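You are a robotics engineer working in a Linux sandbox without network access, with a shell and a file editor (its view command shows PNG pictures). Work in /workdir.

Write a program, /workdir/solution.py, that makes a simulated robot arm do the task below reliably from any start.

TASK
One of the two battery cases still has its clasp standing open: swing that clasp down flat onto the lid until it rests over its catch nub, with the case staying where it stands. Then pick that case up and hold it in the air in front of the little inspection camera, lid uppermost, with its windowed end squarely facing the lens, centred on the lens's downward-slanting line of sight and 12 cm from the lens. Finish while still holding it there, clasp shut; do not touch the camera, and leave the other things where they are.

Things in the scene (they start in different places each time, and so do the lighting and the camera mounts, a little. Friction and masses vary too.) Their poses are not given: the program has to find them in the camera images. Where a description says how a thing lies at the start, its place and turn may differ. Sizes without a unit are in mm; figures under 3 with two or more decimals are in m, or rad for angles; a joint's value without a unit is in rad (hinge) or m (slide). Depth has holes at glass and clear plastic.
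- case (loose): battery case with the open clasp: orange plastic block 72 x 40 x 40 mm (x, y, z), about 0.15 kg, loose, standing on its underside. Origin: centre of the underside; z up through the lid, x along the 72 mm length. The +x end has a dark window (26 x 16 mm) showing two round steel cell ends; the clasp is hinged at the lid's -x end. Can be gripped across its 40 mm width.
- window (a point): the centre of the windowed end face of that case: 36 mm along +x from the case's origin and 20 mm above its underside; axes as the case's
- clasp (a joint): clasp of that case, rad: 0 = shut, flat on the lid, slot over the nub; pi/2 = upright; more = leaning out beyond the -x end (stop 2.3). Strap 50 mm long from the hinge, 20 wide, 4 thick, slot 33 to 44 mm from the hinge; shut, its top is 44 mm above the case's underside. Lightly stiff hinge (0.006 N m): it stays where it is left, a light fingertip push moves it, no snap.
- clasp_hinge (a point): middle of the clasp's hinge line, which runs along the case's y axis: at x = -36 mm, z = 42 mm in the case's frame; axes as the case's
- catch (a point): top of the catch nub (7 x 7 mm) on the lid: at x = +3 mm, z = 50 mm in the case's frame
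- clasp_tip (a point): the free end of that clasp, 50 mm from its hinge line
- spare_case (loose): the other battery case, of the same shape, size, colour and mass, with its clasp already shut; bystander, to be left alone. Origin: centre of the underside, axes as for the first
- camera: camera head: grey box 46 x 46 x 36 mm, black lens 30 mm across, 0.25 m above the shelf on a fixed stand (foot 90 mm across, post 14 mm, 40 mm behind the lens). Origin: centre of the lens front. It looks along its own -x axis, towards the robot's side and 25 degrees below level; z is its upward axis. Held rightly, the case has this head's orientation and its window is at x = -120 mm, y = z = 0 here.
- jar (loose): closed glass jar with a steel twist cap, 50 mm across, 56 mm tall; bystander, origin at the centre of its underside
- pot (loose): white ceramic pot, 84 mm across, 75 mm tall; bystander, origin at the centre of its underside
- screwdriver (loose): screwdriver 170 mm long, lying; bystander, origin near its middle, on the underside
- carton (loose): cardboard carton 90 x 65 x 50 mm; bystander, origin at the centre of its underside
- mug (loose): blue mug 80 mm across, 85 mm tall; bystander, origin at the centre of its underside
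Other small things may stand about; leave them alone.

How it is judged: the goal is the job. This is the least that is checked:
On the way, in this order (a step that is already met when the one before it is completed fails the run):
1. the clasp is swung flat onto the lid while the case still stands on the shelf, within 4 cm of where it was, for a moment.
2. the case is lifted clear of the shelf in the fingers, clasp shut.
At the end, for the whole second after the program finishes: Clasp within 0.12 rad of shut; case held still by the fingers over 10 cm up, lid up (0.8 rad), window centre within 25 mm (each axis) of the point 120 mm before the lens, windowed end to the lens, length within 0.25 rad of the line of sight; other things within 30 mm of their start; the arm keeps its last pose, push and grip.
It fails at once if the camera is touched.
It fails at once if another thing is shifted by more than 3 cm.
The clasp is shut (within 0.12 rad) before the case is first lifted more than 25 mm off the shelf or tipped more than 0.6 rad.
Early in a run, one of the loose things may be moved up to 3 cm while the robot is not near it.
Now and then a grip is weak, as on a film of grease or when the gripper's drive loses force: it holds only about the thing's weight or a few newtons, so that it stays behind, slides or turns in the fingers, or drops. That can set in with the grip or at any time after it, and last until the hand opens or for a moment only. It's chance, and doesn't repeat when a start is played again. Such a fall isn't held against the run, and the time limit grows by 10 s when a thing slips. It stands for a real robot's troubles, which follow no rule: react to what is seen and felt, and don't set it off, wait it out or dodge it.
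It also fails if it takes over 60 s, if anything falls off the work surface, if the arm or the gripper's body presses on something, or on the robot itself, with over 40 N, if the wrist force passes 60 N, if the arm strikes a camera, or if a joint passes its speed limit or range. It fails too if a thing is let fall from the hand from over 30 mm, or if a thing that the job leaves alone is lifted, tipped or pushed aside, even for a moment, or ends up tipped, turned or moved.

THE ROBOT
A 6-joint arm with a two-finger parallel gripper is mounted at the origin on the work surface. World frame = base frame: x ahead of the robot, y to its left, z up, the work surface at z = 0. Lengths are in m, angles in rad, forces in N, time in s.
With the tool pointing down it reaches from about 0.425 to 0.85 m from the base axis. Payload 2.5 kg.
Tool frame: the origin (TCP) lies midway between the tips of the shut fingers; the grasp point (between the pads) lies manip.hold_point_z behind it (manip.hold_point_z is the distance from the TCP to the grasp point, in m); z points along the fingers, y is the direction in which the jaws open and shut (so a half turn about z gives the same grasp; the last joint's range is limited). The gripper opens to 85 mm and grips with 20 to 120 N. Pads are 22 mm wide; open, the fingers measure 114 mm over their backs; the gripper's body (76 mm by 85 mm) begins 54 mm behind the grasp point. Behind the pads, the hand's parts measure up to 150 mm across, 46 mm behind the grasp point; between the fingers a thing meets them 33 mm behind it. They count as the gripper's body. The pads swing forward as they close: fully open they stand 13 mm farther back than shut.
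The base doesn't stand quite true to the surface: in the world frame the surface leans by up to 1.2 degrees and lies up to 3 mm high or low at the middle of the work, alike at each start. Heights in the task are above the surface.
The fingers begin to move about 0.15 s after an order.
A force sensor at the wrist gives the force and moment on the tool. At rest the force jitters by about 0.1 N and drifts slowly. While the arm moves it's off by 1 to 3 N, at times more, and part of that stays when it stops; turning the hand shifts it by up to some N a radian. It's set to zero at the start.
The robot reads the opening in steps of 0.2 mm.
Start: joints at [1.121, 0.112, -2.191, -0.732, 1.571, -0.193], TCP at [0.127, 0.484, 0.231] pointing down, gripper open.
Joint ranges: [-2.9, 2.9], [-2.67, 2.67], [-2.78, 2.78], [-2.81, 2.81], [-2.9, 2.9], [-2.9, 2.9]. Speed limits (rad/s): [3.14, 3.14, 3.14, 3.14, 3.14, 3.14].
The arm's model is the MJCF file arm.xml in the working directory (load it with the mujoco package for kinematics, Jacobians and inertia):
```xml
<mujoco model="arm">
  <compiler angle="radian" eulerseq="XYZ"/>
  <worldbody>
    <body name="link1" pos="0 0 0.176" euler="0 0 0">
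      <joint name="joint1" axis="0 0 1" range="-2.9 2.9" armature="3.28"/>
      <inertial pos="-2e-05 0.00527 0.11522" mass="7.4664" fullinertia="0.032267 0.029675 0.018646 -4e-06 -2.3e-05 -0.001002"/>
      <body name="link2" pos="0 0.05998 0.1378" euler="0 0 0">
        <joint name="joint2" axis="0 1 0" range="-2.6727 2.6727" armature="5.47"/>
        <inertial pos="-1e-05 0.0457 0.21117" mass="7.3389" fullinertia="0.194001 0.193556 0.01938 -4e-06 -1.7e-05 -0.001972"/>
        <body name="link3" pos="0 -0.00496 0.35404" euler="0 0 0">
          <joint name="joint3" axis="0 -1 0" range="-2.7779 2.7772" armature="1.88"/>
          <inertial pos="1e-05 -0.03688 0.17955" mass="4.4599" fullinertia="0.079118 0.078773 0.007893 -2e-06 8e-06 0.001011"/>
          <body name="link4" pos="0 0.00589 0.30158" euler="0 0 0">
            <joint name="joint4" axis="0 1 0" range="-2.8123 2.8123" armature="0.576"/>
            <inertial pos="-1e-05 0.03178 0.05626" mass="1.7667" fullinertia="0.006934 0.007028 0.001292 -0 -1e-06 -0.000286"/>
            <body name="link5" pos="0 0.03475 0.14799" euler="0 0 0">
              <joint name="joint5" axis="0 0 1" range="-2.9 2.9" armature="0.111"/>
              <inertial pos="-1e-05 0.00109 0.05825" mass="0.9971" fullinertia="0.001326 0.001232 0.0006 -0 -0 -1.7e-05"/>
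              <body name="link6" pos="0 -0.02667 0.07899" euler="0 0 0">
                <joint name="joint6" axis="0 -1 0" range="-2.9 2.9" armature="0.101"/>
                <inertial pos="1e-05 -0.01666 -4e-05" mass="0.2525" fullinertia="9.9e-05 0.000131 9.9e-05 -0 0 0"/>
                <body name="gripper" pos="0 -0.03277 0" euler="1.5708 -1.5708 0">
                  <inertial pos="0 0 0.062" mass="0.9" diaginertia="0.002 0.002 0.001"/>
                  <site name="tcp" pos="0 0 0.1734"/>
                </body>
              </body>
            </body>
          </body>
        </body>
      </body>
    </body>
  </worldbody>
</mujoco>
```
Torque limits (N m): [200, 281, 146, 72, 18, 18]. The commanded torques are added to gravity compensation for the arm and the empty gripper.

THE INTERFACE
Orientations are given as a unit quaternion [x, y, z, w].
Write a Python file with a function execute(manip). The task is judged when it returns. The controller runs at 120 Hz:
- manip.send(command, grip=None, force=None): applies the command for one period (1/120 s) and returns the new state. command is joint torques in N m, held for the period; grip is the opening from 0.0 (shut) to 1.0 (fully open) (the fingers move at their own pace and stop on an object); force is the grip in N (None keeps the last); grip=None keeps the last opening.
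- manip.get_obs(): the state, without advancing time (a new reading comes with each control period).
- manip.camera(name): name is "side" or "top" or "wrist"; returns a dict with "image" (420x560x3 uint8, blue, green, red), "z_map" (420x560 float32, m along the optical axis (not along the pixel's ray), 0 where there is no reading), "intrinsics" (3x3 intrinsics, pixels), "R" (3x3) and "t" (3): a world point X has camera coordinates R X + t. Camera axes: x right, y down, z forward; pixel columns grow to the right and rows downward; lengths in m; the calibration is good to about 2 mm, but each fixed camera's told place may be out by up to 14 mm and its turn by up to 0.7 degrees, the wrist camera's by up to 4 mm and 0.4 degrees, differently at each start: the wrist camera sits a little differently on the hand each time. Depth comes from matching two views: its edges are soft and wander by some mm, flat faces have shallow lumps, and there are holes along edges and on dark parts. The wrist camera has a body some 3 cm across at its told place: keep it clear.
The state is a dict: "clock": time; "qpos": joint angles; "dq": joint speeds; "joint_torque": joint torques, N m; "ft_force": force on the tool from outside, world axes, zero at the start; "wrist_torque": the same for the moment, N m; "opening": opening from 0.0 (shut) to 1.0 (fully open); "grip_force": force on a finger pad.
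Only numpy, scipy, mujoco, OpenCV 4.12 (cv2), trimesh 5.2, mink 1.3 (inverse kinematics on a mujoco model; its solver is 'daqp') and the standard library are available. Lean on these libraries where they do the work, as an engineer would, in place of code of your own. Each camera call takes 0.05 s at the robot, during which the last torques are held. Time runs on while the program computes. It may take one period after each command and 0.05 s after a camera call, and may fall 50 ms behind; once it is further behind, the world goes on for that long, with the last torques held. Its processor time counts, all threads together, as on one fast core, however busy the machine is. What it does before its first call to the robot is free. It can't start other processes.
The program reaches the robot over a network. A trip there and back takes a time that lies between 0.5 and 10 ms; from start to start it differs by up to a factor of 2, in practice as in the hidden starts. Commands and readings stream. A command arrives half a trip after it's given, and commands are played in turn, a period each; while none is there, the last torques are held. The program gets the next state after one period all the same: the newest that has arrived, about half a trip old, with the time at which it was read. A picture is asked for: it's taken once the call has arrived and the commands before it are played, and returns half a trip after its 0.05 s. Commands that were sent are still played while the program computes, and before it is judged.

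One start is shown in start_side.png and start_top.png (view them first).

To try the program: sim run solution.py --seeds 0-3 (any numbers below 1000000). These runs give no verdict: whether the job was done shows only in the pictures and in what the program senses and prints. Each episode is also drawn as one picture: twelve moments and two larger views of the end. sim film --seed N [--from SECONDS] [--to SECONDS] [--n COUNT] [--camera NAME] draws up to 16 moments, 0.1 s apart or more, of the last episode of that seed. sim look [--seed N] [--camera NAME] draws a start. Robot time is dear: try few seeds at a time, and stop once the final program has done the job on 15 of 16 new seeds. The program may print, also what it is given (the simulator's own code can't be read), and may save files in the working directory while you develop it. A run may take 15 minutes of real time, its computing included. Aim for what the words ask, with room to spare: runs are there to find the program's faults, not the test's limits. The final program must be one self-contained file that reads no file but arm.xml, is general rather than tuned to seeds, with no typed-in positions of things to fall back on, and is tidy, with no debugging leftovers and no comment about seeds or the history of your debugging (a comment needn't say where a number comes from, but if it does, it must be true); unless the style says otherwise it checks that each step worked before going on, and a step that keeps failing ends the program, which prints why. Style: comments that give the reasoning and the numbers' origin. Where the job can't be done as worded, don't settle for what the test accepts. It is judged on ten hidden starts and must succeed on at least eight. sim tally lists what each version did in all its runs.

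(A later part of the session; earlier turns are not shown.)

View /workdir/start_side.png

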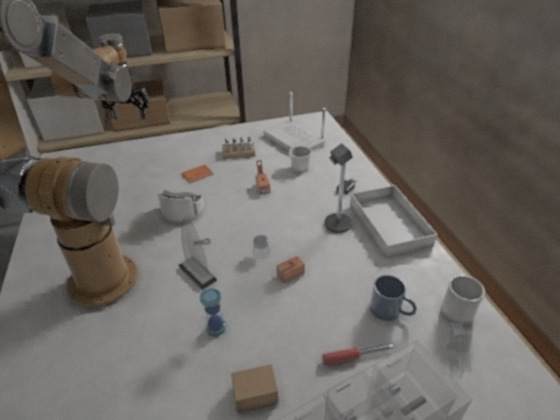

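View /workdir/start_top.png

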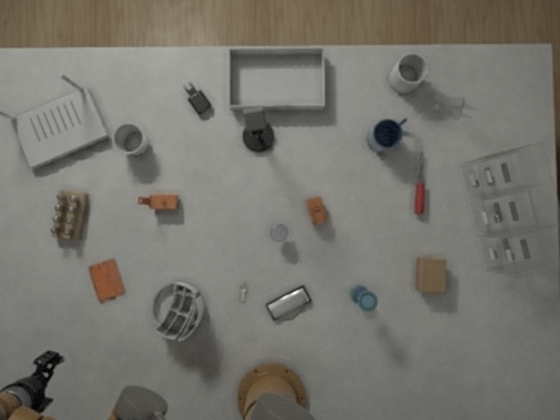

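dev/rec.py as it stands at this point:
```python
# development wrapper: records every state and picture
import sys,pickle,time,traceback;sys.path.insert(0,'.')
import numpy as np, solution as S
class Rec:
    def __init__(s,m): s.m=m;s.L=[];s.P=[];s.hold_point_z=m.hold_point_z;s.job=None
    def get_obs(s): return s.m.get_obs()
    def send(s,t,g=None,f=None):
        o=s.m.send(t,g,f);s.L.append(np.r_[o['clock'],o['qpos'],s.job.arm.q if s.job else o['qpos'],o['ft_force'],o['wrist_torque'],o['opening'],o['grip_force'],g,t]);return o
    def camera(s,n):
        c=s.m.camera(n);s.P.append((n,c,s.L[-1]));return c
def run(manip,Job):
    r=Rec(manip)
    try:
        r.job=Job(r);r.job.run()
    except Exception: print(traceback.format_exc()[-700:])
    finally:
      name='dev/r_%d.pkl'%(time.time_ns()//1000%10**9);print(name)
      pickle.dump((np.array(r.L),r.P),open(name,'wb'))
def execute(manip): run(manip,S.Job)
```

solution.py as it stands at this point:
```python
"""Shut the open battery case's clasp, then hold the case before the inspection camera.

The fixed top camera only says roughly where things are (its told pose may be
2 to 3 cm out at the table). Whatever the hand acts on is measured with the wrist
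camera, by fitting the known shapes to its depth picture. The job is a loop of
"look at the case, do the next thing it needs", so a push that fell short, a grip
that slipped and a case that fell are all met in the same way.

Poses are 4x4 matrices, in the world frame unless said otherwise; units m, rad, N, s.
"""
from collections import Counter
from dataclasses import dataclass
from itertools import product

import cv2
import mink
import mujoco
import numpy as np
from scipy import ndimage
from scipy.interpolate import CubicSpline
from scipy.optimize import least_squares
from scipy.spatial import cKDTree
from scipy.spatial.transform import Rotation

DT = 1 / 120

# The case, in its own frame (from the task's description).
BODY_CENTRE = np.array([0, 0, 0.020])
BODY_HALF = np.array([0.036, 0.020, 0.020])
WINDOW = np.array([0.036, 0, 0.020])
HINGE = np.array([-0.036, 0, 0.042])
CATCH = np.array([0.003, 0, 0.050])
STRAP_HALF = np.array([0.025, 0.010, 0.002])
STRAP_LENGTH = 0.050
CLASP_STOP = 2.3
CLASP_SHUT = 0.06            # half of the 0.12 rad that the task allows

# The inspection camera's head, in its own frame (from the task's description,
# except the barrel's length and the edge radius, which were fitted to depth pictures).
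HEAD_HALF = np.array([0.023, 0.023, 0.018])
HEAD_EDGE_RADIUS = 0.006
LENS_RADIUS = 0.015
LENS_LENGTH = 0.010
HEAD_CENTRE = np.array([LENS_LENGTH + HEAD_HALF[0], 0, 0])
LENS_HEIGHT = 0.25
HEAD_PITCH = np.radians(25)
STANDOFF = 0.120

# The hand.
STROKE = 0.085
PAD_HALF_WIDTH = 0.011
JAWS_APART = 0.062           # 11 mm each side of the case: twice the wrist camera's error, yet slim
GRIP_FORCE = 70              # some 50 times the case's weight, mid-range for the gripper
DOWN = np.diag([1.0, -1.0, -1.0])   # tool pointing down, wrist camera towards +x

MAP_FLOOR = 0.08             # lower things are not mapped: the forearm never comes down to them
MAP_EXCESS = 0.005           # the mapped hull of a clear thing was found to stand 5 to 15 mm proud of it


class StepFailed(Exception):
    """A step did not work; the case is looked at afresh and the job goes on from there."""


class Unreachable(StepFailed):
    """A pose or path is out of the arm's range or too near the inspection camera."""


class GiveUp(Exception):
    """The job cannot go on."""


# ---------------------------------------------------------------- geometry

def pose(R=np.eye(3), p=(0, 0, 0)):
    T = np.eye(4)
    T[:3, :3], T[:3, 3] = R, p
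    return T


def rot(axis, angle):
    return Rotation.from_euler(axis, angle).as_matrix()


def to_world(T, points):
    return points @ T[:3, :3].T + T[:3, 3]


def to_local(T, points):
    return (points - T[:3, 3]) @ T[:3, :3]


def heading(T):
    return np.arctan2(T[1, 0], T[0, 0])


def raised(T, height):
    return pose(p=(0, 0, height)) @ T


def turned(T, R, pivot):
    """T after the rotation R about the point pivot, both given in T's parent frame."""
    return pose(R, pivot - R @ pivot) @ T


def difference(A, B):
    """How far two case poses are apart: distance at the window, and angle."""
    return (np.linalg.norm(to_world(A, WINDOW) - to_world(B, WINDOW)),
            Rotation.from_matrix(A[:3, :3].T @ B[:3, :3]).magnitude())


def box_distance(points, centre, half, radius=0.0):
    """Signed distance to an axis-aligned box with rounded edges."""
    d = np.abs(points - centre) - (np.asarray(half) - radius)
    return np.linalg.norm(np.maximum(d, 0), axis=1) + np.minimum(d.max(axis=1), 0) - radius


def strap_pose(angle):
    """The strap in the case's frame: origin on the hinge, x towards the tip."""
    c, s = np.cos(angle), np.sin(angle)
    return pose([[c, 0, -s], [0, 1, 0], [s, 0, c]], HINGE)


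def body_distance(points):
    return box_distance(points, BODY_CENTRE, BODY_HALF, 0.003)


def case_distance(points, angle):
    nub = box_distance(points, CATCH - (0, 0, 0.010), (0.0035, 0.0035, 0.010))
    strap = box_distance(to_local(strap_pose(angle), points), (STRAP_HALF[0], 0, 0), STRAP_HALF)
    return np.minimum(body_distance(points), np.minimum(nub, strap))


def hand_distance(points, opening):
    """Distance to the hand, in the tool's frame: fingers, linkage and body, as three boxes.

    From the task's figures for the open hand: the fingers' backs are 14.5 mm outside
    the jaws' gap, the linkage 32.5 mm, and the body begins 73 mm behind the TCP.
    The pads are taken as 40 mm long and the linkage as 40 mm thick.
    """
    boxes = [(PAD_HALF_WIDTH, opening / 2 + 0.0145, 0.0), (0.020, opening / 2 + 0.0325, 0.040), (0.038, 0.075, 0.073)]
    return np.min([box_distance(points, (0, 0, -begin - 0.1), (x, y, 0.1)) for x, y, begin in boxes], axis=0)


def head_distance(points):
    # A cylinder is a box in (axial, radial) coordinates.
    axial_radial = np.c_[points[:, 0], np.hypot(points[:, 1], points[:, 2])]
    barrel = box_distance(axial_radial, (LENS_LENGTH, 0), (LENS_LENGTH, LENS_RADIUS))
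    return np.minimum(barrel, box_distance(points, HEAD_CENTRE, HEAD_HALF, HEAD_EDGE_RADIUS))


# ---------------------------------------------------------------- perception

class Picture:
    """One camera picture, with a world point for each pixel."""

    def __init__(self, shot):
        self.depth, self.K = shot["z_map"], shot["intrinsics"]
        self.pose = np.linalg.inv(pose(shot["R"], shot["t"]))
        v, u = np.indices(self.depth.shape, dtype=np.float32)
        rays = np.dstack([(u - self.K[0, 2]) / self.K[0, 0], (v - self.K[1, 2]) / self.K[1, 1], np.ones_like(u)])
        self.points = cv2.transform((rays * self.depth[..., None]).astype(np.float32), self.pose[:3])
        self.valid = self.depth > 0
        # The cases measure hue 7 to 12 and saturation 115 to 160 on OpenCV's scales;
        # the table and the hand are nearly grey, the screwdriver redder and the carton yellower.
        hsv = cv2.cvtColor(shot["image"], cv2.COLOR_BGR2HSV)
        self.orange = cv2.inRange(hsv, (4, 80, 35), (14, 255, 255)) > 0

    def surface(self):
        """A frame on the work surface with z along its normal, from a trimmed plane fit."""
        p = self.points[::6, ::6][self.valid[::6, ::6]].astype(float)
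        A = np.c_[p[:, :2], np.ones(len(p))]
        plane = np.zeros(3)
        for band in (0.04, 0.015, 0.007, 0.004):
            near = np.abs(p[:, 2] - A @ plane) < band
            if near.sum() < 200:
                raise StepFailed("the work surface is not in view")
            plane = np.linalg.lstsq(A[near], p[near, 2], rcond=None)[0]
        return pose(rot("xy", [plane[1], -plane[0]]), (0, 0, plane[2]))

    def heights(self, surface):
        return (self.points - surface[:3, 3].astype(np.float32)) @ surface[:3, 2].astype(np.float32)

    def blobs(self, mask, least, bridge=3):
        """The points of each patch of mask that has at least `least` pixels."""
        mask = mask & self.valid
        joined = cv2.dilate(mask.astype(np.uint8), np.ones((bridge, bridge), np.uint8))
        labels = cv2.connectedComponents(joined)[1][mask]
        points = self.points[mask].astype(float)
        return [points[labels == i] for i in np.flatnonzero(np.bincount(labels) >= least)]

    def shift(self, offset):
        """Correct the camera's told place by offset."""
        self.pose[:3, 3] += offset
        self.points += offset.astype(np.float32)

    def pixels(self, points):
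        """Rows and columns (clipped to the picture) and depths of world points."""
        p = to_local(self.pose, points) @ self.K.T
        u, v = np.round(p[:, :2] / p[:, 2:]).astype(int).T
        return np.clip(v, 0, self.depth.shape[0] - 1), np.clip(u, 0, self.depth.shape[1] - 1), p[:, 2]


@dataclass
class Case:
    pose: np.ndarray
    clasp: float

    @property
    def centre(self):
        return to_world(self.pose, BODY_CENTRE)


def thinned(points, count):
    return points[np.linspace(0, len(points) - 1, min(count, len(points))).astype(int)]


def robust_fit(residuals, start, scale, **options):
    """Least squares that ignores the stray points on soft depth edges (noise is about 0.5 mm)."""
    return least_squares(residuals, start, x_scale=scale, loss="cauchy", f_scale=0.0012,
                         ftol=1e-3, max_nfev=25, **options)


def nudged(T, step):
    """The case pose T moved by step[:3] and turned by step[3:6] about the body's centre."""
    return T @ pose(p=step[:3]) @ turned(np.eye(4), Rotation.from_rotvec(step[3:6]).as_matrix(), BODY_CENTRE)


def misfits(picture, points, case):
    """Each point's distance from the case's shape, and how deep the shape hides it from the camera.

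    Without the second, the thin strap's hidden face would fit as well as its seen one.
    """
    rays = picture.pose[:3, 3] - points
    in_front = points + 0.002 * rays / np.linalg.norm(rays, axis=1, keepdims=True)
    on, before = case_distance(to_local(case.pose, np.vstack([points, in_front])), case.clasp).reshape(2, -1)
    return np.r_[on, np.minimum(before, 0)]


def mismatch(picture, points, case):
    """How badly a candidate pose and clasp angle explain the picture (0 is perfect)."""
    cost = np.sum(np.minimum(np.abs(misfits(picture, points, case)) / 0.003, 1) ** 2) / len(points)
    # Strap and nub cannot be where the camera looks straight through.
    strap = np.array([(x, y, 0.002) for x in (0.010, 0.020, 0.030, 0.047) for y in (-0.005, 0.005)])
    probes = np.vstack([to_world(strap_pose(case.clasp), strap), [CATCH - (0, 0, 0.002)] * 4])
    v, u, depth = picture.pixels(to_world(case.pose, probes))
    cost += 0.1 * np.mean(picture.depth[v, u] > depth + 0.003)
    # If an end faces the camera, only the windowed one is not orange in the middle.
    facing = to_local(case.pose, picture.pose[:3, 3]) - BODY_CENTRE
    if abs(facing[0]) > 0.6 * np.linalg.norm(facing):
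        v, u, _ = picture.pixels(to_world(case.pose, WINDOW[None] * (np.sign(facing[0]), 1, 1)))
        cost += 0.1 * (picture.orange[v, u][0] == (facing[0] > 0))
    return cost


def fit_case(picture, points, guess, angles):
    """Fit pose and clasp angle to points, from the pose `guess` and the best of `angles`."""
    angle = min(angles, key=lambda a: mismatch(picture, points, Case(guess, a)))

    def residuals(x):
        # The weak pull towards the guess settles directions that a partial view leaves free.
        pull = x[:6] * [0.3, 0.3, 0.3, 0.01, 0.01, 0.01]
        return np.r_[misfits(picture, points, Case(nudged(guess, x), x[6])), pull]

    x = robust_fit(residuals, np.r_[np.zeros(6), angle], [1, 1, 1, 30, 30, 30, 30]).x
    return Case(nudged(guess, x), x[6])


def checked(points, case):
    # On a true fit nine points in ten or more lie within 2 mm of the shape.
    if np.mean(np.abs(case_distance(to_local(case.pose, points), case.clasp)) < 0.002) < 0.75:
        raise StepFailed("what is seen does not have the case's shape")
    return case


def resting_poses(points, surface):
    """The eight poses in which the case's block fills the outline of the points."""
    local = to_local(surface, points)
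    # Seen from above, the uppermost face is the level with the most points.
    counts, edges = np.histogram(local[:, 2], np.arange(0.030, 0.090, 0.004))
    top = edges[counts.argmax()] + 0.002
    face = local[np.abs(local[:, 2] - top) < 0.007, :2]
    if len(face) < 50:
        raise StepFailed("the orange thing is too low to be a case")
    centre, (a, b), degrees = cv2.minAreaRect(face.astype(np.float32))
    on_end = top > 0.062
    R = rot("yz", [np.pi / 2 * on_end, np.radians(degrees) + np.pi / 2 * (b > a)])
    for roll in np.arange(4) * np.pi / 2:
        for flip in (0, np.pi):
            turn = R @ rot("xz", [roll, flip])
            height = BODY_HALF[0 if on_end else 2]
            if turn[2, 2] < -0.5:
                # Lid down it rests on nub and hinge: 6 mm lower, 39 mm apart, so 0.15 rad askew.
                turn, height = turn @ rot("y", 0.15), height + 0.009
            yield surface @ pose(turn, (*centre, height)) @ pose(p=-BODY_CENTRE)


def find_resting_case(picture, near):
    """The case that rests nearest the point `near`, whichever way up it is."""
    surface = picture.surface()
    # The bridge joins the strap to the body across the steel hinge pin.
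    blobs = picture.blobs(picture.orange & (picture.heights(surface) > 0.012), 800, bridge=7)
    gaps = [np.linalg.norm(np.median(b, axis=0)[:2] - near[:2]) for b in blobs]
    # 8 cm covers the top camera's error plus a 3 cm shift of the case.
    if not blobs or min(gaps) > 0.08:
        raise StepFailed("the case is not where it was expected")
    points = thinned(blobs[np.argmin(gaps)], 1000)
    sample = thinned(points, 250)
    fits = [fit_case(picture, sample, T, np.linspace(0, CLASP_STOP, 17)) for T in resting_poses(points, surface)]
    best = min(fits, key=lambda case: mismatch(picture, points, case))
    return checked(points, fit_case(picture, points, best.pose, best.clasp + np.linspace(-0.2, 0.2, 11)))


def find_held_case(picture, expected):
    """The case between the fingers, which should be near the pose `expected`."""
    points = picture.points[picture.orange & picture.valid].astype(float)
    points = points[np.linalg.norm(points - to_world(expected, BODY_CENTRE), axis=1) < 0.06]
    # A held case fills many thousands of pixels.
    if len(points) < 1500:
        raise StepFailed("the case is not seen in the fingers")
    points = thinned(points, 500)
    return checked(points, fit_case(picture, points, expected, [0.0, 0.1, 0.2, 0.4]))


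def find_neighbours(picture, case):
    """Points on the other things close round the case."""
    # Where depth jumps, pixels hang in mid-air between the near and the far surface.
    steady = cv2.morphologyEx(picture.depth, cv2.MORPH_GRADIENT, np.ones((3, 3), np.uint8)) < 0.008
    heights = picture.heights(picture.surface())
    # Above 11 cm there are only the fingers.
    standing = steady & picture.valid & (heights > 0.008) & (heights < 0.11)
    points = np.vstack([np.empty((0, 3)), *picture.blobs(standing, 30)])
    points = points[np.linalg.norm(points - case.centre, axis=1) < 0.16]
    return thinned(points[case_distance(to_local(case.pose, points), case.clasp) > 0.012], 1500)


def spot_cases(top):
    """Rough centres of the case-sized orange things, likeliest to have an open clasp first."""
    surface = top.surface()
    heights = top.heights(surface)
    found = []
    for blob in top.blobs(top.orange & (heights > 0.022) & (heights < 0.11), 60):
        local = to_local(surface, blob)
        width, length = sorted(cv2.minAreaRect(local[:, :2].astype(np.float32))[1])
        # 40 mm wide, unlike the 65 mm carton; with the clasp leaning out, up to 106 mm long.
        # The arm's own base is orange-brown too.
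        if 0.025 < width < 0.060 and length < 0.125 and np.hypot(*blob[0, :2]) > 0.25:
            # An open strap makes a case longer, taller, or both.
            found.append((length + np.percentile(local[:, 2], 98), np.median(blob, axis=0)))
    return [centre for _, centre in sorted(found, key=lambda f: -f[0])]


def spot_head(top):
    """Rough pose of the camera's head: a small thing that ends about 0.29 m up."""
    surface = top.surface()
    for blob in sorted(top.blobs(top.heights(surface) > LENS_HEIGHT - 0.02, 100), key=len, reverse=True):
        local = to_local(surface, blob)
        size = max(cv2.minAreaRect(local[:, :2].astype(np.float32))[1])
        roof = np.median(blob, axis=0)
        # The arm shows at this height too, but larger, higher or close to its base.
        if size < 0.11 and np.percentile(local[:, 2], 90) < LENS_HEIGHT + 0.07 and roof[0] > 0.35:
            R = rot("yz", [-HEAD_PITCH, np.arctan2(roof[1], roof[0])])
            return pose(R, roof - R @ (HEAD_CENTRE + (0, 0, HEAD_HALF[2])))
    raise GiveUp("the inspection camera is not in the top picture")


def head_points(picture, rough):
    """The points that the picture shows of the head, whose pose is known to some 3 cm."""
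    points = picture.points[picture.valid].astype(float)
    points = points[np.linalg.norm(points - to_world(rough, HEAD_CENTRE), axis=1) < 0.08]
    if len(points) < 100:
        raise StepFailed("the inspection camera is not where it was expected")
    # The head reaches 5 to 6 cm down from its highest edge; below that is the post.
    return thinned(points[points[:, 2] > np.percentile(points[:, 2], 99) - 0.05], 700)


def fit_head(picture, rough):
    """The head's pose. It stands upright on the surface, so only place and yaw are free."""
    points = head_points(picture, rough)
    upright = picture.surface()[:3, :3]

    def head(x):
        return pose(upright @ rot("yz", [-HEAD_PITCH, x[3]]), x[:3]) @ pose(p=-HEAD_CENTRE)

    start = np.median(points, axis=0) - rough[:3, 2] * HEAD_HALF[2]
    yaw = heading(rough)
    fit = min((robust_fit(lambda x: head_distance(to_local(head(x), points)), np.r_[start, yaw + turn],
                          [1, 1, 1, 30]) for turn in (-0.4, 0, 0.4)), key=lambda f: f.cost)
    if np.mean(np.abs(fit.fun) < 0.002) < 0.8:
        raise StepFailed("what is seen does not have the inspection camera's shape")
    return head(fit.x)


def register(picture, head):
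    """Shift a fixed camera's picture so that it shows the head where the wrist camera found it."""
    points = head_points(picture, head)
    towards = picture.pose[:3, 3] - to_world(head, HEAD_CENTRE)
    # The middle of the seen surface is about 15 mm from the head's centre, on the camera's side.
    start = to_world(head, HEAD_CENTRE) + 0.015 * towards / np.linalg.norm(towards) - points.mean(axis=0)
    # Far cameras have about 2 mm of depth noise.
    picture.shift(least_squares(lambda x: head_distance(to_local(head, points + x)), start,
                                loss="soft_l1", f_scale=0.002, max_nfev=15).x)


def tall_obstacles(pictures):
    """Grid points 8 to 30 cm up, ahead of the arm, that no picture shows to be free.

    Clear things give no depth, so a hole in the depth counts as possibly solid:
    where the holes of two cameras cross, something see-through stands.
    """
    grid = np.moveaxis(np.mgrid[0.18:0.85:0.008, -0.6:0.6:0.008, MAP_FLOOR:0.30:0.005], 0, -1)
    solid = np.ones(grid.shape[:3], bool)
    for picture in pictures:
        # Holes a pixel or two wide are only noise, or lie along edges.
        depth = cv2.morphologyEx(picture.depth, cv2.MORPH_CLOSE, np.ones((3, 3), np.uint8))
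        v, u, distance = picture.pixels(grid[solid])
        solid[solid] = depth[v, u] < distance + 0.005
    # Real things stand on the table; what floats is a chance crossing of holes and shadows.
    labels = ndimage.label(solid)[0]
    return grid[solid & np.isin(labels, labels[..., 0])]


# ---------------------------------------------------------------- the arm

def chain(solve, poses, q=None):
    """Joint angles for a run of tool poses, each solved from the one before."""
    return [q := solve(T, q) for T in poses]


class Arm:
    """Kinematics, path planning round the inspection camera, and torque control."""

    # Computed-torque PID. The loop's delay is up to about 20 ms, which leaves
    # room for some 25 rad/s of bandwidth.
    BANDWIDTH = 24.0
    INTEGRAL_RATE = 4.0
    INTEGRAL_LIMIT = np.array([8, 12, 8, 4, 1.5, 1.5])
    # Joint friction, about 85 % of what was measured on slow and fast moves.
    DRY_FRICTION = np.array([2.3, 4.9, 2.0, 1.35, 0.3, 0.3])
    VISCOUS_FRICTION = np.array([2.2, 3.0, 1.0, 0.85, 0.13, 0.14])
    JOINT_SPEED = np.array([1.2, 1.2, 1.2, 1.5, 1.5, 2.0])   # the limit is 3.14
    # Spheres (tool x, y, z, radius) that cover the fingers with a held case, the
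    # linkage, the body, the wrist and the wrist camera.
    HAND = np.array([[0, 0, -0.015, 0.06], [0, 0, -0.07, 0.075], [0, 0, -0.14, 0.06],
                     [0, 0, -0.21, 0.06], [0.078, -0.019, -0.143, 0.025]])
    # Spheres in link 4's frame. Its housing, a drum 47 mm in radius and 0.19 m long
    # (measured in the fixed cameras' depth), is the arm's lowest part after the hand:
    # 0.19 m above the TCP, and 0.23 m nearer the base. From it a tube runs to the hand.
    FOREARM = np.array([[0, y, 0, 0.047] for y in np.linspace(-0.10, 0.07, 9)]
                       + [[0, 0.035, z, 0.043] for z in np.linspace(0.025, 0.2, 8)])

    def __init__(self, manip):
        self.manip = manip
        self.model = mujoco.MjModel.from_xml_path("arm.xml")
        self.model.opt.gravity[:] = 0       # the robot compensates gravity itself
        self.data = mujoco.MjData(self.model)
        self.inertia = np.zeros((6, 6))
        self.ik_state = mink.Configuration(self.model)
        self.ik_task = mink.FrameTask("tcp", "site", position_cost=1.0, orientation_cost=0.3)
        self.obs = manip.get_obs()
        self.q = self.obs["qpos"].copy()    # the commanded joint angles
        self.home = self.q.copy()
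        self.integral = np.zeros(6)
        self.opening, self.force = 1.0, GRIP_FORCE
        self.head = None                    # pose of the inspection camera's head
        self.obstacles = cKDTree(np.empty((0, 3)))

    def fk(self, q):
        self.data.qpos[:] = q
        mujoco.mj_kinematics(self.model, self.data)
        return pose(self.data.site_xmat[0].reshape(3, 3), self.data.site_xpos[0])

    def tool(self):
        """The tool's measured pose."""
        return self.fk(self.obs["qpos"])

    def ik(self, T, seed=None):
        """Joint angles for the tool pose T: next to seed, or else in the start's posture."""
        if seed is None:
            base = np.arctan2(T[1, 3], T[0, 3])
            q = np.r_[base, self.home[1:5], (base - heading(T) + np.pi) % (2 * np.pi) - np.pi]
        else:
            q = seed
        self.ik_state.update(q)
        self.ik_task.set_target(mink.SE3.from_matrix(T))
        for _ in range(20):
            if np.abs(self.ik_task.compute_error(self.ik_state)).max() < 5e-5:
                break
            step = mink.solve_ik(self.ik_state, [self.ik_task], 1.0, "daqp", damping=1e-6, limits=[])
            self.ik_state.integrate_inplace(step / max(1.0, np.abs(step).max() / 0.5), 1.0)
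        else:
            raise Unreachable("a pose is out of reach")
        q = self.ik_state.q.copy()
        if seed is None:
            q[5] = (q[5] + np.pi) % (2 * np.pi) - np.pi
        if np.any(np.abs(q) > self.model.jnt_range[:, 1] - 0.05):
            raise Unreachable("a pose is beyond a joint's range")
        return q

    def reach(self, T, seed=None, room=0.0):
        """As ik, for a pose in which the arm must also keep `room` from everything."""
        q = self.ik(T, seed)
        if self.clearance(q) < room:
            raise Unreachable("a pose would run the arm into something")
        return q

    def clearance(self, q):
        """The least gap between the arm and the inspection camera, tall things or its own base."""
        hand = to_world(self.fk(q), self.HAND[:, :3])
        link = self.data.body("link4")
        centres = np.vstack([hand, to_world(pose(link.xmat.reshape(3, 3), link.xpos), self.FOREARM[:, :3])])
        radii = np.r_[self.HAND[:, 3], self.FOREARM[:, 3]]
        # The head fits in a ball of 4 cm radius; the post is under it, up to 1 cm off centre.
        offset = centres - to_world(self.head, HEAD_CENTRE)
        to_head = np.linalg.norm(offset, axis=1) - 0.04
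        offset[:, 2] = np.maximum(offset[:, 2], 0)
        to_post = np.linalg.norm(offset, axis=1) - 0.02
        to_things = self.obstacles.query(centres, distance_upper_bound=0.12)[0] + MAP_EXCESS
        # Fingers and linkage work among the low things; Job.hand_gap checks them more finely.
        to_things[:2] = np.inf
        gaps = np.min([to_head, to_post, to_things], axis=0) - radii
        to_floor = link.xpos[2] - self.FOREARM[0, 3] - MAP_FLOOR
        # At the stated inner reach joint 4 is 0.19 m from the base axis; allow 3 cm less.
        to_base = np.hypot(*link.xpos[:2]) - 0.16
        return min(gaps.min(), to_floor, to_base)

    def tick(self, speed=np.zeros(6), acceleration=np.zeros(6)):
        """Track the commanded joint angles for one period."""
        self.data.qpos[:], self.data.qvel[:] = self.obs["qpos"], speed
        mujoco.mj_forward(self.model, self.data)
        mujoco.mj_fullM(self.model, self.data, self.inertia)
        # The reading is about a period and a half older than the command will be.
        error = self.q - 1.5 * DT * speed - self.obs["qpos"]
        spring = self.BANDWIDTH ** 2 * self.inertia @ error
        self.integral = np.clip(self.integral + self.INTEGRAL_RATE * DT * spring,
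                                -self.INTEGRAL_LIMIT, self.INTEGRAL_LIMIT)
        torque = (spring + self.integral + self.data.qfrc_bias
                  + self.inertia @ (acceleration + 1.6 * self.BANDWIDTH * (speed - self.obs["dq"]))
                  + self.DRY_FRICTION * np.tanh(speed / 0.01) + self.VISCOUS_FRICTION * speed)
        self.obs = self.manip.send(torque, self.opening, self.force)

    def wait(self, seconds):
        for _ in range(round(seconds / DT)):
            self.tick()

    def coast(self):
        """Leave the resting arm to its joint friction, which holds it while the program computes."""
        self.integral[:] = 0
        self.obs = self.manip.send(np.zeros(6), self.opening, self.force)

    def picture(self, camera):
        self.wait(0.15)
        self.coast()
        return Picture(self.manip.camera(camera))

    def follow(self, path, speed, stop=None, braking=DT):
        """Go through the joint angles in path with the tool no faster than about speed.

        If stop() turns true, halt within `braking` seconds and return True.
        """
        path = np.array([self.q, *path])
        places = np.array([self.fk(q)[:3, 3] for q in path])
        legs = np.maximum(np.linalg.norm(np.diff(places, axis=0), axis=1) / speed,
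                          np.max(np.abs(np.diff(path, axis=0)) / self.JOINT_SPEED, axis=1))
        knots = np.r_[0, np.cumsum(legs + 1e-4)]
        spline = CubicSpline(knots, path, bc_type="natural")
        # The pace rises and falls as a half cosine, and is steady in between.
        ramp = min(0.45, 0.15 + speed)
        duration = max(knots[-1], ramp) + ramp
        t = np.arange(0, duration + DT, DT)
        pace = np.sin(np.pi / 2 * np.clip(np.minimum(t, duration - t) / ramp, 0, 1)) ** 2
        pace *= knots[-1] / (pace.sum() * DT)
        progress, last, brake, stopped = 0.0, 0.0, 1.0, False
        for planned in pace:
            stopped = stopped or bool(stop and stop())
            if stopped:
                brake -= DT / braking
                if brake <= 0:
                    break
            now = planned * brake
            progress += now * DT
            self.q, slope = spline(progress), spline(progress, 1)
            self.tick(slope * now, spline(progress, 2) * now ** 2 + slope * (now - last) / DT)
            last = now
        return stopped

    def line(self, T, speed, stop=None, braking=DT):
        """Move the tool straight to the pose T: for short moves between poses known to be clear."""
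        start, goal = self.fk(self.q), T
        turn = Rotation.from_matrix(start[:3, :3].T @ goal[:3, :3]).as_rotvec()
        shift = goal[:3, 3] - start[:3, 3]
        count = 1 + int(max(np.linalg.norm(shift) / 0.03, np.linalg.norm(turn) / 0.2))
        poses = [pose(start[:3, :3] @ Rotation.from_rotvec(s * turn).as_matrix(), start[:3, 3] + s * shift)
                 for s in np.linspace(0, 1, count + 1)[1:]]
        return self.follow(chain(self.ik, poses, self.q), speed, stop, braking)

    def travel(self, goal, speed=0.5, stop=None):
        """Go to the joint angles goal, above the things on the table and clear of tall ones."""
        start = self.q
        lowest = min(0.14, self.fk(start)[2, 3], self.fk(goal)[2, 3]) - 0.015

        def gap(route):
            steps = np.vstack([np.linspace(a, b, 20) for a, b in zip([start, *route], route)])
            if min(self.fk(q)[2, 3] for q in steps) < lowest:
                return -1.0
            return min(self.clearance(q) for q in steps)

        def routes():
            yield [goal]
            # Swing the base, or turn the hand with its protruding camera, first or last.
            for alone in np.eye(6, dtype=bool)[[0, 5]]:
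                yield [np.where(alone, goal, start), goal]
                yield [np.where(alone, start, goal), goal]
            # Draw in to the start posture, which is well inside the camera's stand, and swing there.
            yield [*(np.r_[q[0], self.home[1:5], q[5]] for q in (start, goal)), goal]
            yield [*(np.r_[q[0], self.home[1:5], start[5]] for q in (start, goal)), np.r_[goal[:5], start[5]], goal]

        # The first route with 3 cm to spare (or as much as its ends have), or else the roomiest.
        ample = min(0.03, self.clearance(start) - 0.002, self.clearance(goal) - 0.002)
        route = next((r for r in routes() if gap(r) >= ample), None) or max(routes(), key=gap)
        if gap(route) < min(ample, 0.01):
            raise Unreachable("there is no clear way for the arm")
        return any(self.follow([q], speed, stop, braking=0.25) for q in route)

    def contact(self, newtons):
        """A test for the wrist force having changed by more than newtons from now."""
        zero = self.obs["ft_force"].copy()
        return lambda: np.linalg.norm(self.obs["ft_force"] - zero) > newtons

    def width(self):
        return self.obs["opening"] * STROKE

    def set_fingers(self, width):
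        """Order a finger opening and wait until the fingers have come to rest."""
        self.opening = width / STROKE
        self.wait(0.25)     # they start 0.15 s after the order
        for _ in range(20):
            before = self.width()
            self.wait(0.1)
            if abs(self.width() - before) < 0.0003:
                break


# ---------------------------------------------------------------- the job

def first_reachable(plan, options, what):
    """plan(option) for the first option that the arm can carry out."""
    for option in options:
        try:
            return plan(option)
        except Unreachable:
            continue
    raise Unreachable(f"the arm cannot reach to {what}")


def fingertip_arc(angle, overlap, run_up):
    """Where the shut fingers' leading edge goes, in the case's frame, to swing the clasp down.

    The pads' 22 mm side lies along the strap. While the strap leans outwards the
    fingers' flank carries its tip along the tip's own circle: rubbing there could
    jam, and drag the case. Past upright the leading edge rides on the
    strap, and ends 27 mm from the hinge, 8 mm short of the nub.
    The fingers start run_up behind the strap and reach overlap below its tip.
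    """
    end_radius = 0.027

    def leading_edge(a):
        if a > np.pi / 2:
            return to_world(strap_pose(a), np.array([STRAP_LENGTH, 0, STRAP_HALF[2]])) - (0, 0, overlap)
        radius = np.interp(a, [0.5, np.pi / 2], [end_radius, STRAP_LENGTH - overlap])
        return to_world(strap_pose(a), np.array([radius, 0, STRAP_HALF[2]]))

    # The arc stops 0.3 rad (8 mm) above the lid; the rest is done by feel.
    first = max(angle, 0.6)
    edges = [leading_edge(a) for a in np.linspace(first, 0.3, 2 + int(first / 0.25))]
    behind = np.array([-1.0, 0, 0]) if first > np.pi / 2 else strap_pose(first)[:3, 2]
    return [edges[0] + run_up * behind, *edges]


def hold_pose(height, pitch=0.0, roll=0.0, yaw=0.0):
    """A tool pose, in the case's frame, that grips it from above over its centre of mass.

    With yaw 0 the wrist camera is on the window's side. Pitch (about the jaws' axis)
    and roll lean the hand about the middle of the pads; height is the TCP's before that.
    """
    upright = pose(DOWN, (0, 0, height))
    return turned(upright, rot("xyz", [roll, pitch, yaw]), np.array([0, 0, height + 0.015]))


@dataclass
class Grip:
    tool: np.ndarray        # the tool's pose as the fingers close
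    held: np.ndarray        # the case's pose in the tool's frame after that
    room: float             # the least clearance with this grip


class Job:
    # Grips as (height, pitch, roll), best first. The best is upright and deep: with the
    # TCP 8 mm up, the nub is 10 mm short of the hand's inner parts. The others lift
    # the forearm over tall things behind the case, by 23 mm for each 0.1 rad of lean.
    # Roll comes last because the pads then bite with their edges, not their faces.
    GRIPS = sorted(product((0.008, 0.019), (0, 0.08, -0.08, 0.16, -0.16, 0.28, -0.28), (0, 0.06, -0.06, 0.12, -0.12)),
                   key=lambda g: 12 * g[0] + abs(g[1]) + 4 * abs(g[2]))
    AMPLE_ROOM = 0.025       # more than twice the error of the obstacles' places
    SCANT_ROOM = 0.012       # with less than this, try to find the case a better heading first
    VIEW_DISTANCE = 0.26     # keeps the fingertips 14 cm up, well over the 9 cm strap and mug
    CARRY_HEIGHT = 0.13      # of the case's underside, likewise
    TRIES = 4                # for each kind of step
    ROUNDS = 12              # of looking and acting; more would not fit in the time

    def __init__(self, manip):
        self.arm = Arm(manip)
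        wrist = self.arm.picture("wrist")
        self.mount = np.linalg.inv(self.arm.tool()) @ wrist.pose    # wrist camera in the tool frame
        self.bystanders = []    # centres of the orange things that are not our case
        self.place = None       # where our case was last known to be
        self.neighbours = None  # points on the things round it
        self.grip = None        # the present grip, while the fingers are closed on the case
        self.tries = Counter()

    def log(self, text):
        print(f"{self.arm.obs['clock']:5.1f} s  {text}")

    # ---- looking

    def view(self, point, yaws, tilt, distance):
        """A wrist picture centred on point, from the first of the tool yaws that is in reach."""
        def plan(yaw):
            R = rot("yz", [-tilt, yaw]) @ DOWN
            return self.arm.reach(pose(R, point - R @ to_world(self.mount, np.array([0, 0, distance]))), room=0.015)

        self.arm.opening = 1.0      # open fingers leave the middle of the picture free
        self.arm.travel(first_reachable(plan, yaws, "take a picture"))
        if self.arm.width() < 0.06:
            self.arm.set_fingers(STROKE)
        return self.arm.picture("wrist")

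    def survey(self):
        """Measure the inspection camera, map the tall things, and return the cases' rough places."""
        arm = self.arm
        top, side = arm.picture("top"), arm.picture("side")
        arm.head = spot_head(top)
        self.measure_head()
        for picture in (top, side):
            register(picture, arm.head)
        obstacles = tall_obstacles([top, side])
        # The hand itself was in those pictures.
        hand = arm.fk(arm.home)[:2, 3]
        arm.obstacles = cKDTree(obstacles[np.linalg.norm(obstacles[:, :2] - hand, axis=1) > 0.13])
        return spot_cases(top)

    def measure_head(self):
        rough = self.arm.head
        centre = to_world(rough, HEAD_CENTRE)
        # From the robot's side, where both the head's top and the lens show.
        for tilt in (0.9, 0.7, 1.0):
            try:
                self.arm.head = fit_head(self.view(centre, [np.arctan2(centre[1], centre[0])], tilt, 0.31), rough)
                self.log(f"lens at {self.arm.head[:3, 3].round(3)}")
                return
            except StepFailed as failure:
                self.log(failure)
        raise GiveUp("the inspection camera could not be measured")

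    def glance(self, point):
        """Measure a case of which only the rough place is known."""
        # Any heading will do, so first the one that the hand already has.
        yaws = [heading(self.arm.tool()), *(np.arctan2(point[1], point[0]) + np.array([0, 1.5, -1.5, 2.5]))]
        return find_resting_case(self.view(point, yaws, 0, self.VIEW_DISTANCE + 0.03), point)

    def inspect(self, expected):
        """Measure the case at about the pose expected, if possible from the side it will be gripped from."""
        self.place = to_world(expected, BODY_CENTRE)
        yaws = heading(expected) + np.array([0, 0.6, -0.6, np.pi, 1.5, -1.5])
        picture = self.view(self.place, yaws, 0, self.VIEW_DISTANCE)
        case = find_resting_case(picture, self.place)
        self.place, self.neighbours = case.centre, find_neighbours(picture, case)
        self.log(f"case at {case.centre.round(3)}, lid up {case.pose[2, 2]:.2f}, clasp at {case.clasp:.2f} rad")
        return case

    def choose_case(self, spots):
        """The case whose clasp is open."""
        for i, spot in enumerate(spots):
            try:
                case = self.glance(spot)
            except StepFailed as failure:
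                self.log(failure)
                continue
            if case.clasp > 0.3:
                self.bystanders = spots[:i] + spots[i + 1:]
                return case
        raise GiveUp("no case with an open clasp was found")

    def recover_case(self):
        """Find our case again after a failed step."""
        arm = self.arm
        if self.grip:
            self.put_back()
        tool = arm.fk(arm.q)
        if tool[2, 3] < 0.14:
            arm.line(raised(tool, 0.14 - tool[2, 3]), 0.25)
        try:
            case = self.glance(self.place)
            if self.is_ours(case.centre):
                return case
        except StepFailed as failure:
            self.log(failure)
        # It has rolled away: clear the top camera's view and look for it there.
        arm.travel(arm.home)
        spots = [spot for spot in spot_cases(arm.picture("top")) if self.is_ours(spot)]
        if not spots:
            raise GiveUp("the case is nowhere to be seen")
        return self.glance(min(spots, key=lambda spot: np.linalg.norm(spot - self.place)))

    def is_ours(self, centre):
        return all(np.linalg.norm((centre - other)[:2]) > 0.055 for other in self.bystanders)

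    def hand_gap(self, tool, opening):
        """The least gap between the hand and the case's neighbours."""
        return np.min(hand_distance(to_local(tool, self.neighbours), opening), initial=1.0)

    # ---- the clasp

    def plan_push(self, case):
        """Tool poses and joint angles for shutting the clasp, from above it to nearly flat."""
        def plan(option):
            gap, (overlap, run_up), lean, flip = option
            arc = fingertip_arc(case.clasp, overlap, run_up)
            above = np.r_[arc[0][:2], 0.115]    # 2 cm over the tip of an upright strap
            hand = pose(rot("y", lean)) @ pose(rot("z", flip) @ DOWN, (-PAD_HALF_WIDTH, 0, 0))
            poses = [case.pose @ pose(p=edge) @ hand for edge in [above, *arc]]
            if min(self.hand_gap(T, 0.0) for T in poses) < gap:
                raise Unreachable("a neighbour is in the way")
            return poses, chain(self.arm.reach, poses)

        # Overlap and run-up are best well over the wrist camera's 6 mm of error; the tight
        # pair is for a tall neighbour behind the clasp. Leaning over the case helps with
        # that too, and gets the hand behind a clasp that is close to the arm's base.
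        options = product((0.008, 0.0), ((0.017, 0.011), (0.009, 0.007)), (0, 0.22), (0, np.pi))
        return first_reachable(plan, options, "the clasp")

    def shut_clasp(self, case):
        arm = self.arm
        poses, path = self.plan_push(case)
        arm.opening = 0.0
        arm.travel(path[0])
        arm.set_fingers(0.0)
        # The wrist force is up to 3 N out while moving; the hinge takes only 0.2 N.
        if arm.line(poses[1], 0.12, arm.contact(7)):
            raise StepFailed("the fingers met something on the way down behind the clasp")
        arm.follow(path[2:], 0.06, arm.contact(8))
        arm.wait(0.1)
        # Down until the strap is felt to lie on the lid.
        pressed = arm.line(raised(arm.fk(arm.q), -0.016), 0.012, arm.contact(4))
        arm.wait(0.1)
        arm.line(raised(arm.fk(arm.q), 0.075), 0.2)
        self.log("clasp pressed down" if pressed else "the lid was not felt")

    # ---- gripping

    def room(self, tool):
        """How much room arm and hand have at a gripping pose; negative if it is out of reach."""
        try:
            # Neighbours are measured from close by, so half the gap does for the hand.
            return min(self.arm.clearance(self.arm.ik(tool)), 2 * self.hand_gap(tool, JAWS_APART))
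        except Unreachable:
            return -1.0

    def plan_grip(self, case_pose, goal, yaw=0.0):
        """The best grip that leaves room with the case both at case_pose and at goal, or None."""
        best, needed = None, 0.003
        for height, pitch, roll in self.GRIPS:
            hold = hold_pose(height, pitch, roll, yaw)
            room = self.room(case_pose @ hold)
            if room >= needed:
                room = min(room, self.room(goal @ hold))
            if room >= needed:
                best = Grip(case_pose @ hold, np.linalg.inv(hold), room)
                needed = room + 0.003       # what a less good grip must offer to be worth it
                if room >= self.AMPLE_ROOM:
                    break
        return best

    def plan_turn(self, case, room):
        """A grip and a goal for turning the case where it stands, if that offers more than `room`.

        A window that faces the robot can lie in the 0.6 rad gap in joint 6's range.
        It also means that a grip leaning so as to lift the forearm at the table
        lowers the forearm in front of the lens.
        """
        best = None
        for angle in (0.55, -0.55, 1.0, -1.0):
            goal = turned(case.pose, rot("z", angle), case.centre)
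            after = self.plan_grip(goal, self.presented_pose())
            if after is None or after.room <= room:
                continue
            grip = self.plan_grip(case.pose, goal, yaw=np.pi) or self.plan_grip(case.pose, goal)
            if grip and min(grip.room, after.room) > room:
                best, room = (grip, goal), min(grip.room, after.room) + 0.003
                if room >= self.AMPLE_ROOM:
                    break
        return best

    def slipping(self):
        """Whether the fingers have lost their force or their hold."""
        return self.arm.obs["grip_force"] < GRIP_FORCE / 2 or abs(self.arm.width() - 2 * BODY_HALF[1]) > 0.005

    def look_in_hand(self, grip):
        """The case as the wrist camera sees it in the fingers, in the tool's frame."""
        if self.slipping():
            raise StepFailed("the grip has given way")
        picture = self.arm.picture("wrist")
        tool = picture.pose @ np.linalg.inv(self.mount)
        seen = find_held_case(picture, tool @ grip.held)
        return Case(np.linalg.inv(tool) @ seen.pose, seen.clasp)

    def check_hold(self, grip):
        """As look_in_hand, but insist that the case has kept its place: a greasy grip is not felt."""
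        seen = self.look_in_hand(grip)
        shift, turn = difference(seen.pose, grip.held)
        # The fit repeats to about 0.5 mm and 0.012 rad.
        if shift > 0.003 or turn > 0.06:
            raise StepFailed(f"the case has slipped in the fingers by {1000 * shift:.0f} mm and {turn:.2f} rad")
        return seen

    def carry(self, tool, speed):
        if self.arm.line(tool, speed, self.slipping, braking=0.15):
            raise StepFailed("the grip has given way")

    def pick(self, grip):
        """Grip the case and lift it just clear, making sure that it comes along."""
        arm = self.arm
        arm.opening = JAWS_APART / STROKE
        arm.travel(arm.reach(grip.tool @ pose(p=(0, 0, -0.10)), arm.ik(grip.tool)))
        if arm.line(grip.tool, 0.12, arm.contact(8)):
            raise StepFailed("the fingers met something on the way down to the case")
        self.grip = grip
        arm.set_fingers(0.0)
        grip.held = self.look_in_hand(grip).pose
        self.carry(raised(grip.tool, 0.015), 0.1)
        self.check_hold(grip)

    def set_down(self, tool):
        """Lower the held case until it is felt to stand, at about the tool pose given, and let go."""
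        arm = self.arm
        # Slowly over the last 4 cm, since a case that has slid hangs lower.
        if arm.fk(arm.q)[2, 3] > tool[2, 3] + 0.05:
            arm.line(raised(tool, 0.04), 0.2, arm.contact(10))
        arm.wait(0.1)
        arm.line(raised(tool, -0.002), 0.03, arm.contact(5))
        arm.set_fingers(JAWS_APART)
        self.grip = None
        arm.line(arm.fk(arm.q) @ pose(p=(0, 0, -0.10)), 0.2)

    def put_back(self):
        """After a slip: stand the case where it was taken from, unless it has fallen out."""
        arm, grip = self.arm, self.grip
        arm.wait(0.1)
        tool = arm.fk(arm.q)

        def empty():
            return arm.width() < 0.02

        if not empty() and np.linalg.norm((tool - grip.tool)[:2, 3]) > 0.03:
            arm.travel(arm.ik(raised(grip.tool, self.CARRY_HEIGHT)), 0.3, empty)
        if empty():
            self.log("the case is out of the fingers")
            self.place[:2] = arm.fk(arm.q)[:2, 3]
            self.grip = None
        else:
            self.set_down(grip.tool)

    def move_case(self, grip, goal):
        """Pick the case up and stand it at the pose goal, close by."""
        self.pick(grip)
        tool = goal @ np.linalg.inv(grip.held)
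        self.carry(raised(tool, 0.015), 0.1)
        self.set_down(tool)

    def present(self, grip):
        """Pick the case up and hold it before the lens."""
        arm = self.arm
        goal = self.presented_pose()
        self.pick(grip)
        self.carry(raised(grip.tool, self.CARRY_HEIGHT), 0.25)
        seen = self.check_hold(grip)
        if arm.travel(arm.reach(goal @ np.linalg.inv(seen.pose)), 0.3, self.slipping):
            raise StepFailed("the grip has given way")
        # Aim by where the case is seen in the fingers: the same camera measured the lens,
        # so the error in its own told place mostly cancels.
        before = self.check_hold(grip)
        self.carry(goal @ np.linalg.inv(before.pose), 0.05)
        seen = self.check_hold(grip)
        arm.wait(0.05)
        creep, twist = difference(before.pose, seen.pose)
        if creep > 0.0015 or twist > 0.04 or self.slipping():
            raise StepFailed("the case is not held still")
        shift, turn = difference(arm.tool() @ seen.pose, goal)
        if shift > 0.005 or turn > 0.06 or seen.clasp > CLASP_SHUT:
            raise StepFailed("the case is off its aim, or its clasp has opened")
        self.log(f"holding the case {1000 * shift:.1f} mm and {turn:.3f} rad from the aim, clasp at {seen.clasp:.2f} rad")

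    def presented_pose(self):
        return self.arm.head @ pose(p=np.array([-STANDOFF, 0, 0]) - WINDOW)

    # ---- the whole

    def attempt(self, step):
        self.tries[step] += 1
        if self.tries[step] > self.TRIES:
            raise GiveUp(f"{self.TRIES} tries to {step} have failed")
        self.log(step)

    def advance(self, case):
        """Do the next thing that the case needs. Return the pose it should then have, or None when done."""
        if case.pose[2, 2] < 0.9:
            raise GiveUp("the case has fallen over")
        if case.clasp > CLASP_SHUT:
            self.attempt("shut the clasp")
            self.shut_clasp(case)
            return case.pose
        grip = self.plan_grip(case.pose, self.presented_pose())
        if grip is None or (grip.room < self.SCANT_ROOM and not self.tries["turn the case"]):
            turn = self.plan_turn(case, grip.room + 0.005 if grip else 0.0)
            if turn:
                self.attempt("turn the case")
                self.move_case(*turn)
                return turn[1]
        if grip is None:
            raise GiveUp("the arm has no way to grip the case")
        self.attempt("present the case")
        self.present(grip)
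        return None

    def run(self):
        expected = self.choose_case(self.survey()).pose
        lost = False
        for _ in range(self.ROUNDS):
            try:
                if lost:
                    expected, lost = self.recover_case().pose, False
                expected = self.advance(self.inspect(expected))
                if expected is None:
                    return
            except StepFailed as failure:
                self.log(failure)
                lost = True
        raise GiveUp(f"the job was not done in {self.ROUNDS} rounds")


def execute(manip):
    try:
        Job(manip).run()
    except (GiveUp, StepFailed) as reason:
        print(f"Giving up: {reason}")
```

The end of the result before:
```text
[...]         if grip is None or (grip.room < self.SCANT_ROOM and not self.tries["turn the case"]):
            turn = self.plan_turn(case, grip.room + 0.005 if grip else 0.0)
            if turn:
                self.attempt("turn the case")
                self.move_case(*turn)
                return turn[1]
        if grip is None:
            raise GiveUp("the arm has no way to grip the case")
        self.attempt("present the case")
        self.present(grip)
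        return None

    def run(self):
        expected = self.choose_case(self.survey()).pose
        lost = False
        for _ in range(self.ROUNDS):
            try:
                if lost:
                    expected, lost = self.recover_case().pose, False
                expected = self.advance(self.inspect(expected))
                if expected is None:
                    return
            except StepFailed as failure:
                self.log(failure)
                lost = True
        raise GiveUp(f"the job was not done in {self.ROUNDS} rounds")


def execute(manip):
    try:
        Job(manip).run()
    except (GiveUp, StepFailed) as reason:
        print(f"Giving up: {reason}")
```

```bash
cd /workdir; python - <<'E'
s=open('solution.py').read()
def rep(a,b):
    global s
    assert s.count(a)==1,(s.count(a),a)
    s=s.replace(a,b)
rep("self.opening, self.force = 1.0, GRIP_FORCE","self.opening = 1.0                  # the commanded finger opening, 0 to 1")
s=s.replace("self.opening, self.force)","self.opening, GRIP_FORCE)")
rep('''    def line(self, T, speed, stop=None, braking=DT):
        """Move the tool straight to the pose T: for short moves between poses known to be clear."""
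        start, goal = self.fk(self.q), T''','''    def line(self, goal, speed, stop=None, braking=DT):
        """Move the tool straight to the pose goal: for short moves between poses known to be clear."""
        start = self.fk(self.q)''')
rep('''        self.wait(0.25)     # they start 0.15 s after the order
''','''        self.wait(0.25)     # they start 0.15 s after the order
        self.await_fingers()

    def await_fingers(self):
''')
rep("joint 4 is 0.19 m from the base axis; allow 3 cm less.","joint 4 is 0.2 m from the base axis; allow 4 cm less.")
rep('''Its housing, a drum 47 mm in radius and 0.19 m long
    # (measured in the fixed cameras' depth), is the arm's lowest part after the hand:''','''Its housing, a drum some 0.19 m long and 47 mm in radius
    # (as the fixed cameras show it), is the arm's lowest part after the hand:''')
a=s.index("    def set_down");b=s.index("    def move_case")
s=s[:a]+'''    def set_down(self, tool):
        """Lower the held case until it is felt to stand, at about the tool pose given, and let go."""
        arm = self.arm
        arm.wait(0.1)
        arm.line(raised(tool, -0.002), 0.035, arm.contact(5))
        arm.set_fingers(JAWS_APART)
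        self.grip = None
        arm.line(arm.fk(arm.q) @ pose(p=(0, 0, -0.10)), 0.2)

    def put_back(self):
        """After a slip: stand the case where it was taken from, unless it has fallen out."""
        arm, origin = self.arm, self.grip.tool

        def empty():
            # The fingers may have slid on to the strap or the 7 mm nub, and still hold the case by it.
            return arm.width() < 0.004

        arm.await_fingers()
        if not empty() and np.linalg.norm((arm.fk(arm.q) - origin)[:2, 3]) > 0.03:
            arm.travel(arm.ik(raised(origin, self.CARRY_HEIGHT)), 0.3, empty)
        # Briskly only to 5 cm up: a case that has slid hangs lower, and one that falls now lies there.
        if not empty() and arm.fk(arm.q)[2, 3] > origin[2, 3] + 0.06:
            arm.line(raised(origin, 0.05), 0.15, empty, braking=0.1)
            arm.await_fingers()
        if empty():
            self.log("the case is out of the fingers")
            self.place[:2] = arm.fk(arm.q)[:2, 3]
            self.grip = None
        else:
            self.set_down(origin)

'''+s[b:]
rep("arm.line(poses[1], 0.12,","arm.line(poses[1], 0.09,")
rep("arm.line(grip.tool, 0.12,","arm.line(grip.tool, 0.09,")
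rep('''        spots = [spot for spot in spot_cases(arm.picture("top")) if self.is_ours(spot)]''','''        top = arm.picture("top")
        register(top, arm.head)
        spots = [spot for spot in spot_cases(top) if self.is_ours(spot)]''')
rep('''Past upright the leading edge rides on the
    strap, and ends 27 mm from the hinge, 8 mm short of the nub.
    The fingers start run_up behind the strap and reach overlap below its tip.''','''Past upright the leading edge rides on the strap, and
    ends 27 mm from the hinge, 8 mm short of the nub. The fingers start `run_up`
    behind the strap and reach `overlap` below its tip.''')
open('solution.py','w').write(s)
E
cat > dev/rare.py <<'E'
import sys;sys.path.insert(0,'dev')
import rec,solution as S,numpy as np,itertools
from solution import *
orig=S.first_reachable
def fr(plan,options,what):
    options=list(options)
    if what=='the clasp': options=[o for o in options if o[1][0]<.01 and o[2]>0]
    return orig(plan,options,what)
S.first_reachable=fr
oc=S.checked
def ch(p,c):
    print('      inliers %.2f'%np.mean(np.abs(case_distance(to_local(c.pose,p),c.clasp))<.002));return oc(p,c)
S.checked=ch
class J(S.Job):
    n=0;g=0
    def glance(s,p):
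        if s.n==1 and not s.g: s.g=1;raise StepFailed('pretend lost')
        return super().glance(p)
    def present(s,g):
        super().present(g);s.n+=1
        if s.n==1: raise StepFailed('pretend slip')
        for n in('side','top'):
            p=s.arm.picture(n);register(p,s.arm.head);goal=s.presented_pose()
            Q=p.points[p.orange&p.valid].astype(float);q=to_local(goal,Q);q=q[np.linalg.norm(q-BODY_CENTRE,axis=1)<.05]
            print(n,len(q),'extent in goal frame',np.percentile(q,[2,98],axis=0).round(3).tolist())
def execute(m): rec.run(m,J)
E
sim run dev/rare.py --seeds 10,11
```

```text
seed 10: ran (25.27 s, 1.79 s of it while the program computed)
  peaks (forces smoothed over 0.04 s; joint_speed as a share of its limit): {'wrist_N': 2.03, 'joint_speed': 0.64}
  printed:
      2.7 s  lens at [0.658 0.006 0.25 ]
          inliers 0.97
          inliers 0.98
     10.2 s  case at [ 0.547 -0.08   0.02 ], lid up 1.00, clasp at 1.98 rad
     10.2 s  shut the clasp
     10.2 s  the arm cannot reach to the clasp
          inliers 0.98
          inliers 0.99
     13.6 s  case at [ 0.547 -0.08   0.02 ], lid up 1.00, clasp at 1.98 rad
     13.6 s  shut the clasp
     13.6 s  the arm cannot reach to the clasp
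          inliers 0.98
          inliers 0.98
     17.0 s  case at [ 0.547 -0.08   0.02 ], lid up 1.00, clasp at 1.98 rad
     17.0 s  shut the clasp
     17.0 s  the arm cannot reach to the clasp
          inliers 0.98
          inliers 0.98
     20.3 s  case at [ 0.547 -0.08   0.02 ], lid up 1.00, clasp at 1.98 rad
     20.3 s  shut the clasp
     20.3 s  the arm cannot reach to the clasp
          inliers 0.98
          inliers 0.98
     23.7 s  case at [ 0.547 -0.08   0.02 ], lid up 1.00, clasp at 1.98 rad
    Traceback (most recent call last):
      File "/workdir/dev/rec.py", line 14, in run
        r.job=Job(r);r.job.run()
                     ~~~~~~~~~^^
      File "/workdir/solution.py", line 1047, in run
        expected = self.advance(self.inspect(expected))
      File "/workdir/solution.py", line 1024, in advance
        self.attempt("shut the clasp")
        ~~~~~~~~~~~~^^^^^^^^^^^^^^^^^^
      File "/workdir/solution.py", line 1016, in attempt
        raise GiveUp(f"{self.TRIES} tries to {step} have failed")
    solution.GiveUp: 4 tries to shut the clasp have failed
    
    dev/r_300180465.pkl
seed 11: ran (48.03 s, 1.04 s of it while the program computed)
  peaks (forces smoothed over 0.04 s; joint_speed as a share of its limit): {'wrist_N': 8.58, 'joint_speed': 0.63}
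  printed:
      2.8 s  lens at [ 0.625 -0.105  0.25 ]
          inliers 0.97
          inliers 0.99
      5.9 s  case at [0.435 0.361 0.018], lid up 1.00, clasp at 1.54 rad
      5.9 s  shut the clasp
     10.7 s  clasp pressed down
          inliers 0.99
     11.7 s  case at [0.435 0.361 0.018], lid up 1.00, clasp at 0.00 rad
     11.7 s  present the case
          inliers 0.98
     15.1 s  the grip has given way
          inliers 1.00
          inliers 1.00
     20.1 s  case at [0.436 0.36  0.018], lid up 1.00, clasp at -0.00 rad
     20.1 s  present the case
          inliers 0.99
          inliers 0.99
          inliers 0.99
          inliers 0.99
          inliers 0.99
     27.9 s  holding the case 0.2 mm and 0.006 rad from the aim, clasp at 0.00 rad
     27.9 s  pretend slip
     34.5 s  pretend lost
          inliers 1.00
          inliers 1.00
     38.5 s  case at [0.437 0.36  0.018], lid up 1.00, clasp at -0.00 rad
     38.5 s  present the case
          inliers 0.99
          inliers 0.99
          inliers 0.99
          inliers 0.99
          inliers 0.99
     46.3 s  holding the case 0.4 mm and 0.005 rad from the aim, clasp at -0.00 rad
    side 156 extent in goal frame [[0.008, -0.023, 0.011], [0.036, 0.012, 0.041]]
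    top 285 extent in goal frame [[0.002, -0.02, 0.013], [0.038, 0.017, 0.056]]
    dev/r_372421582.pkl
seed 10 drawn, picture: /workdir/pics/film_17_10.png
seed 11 drawn, picture: /workdir/pics/film_17_11.png
2 run
```

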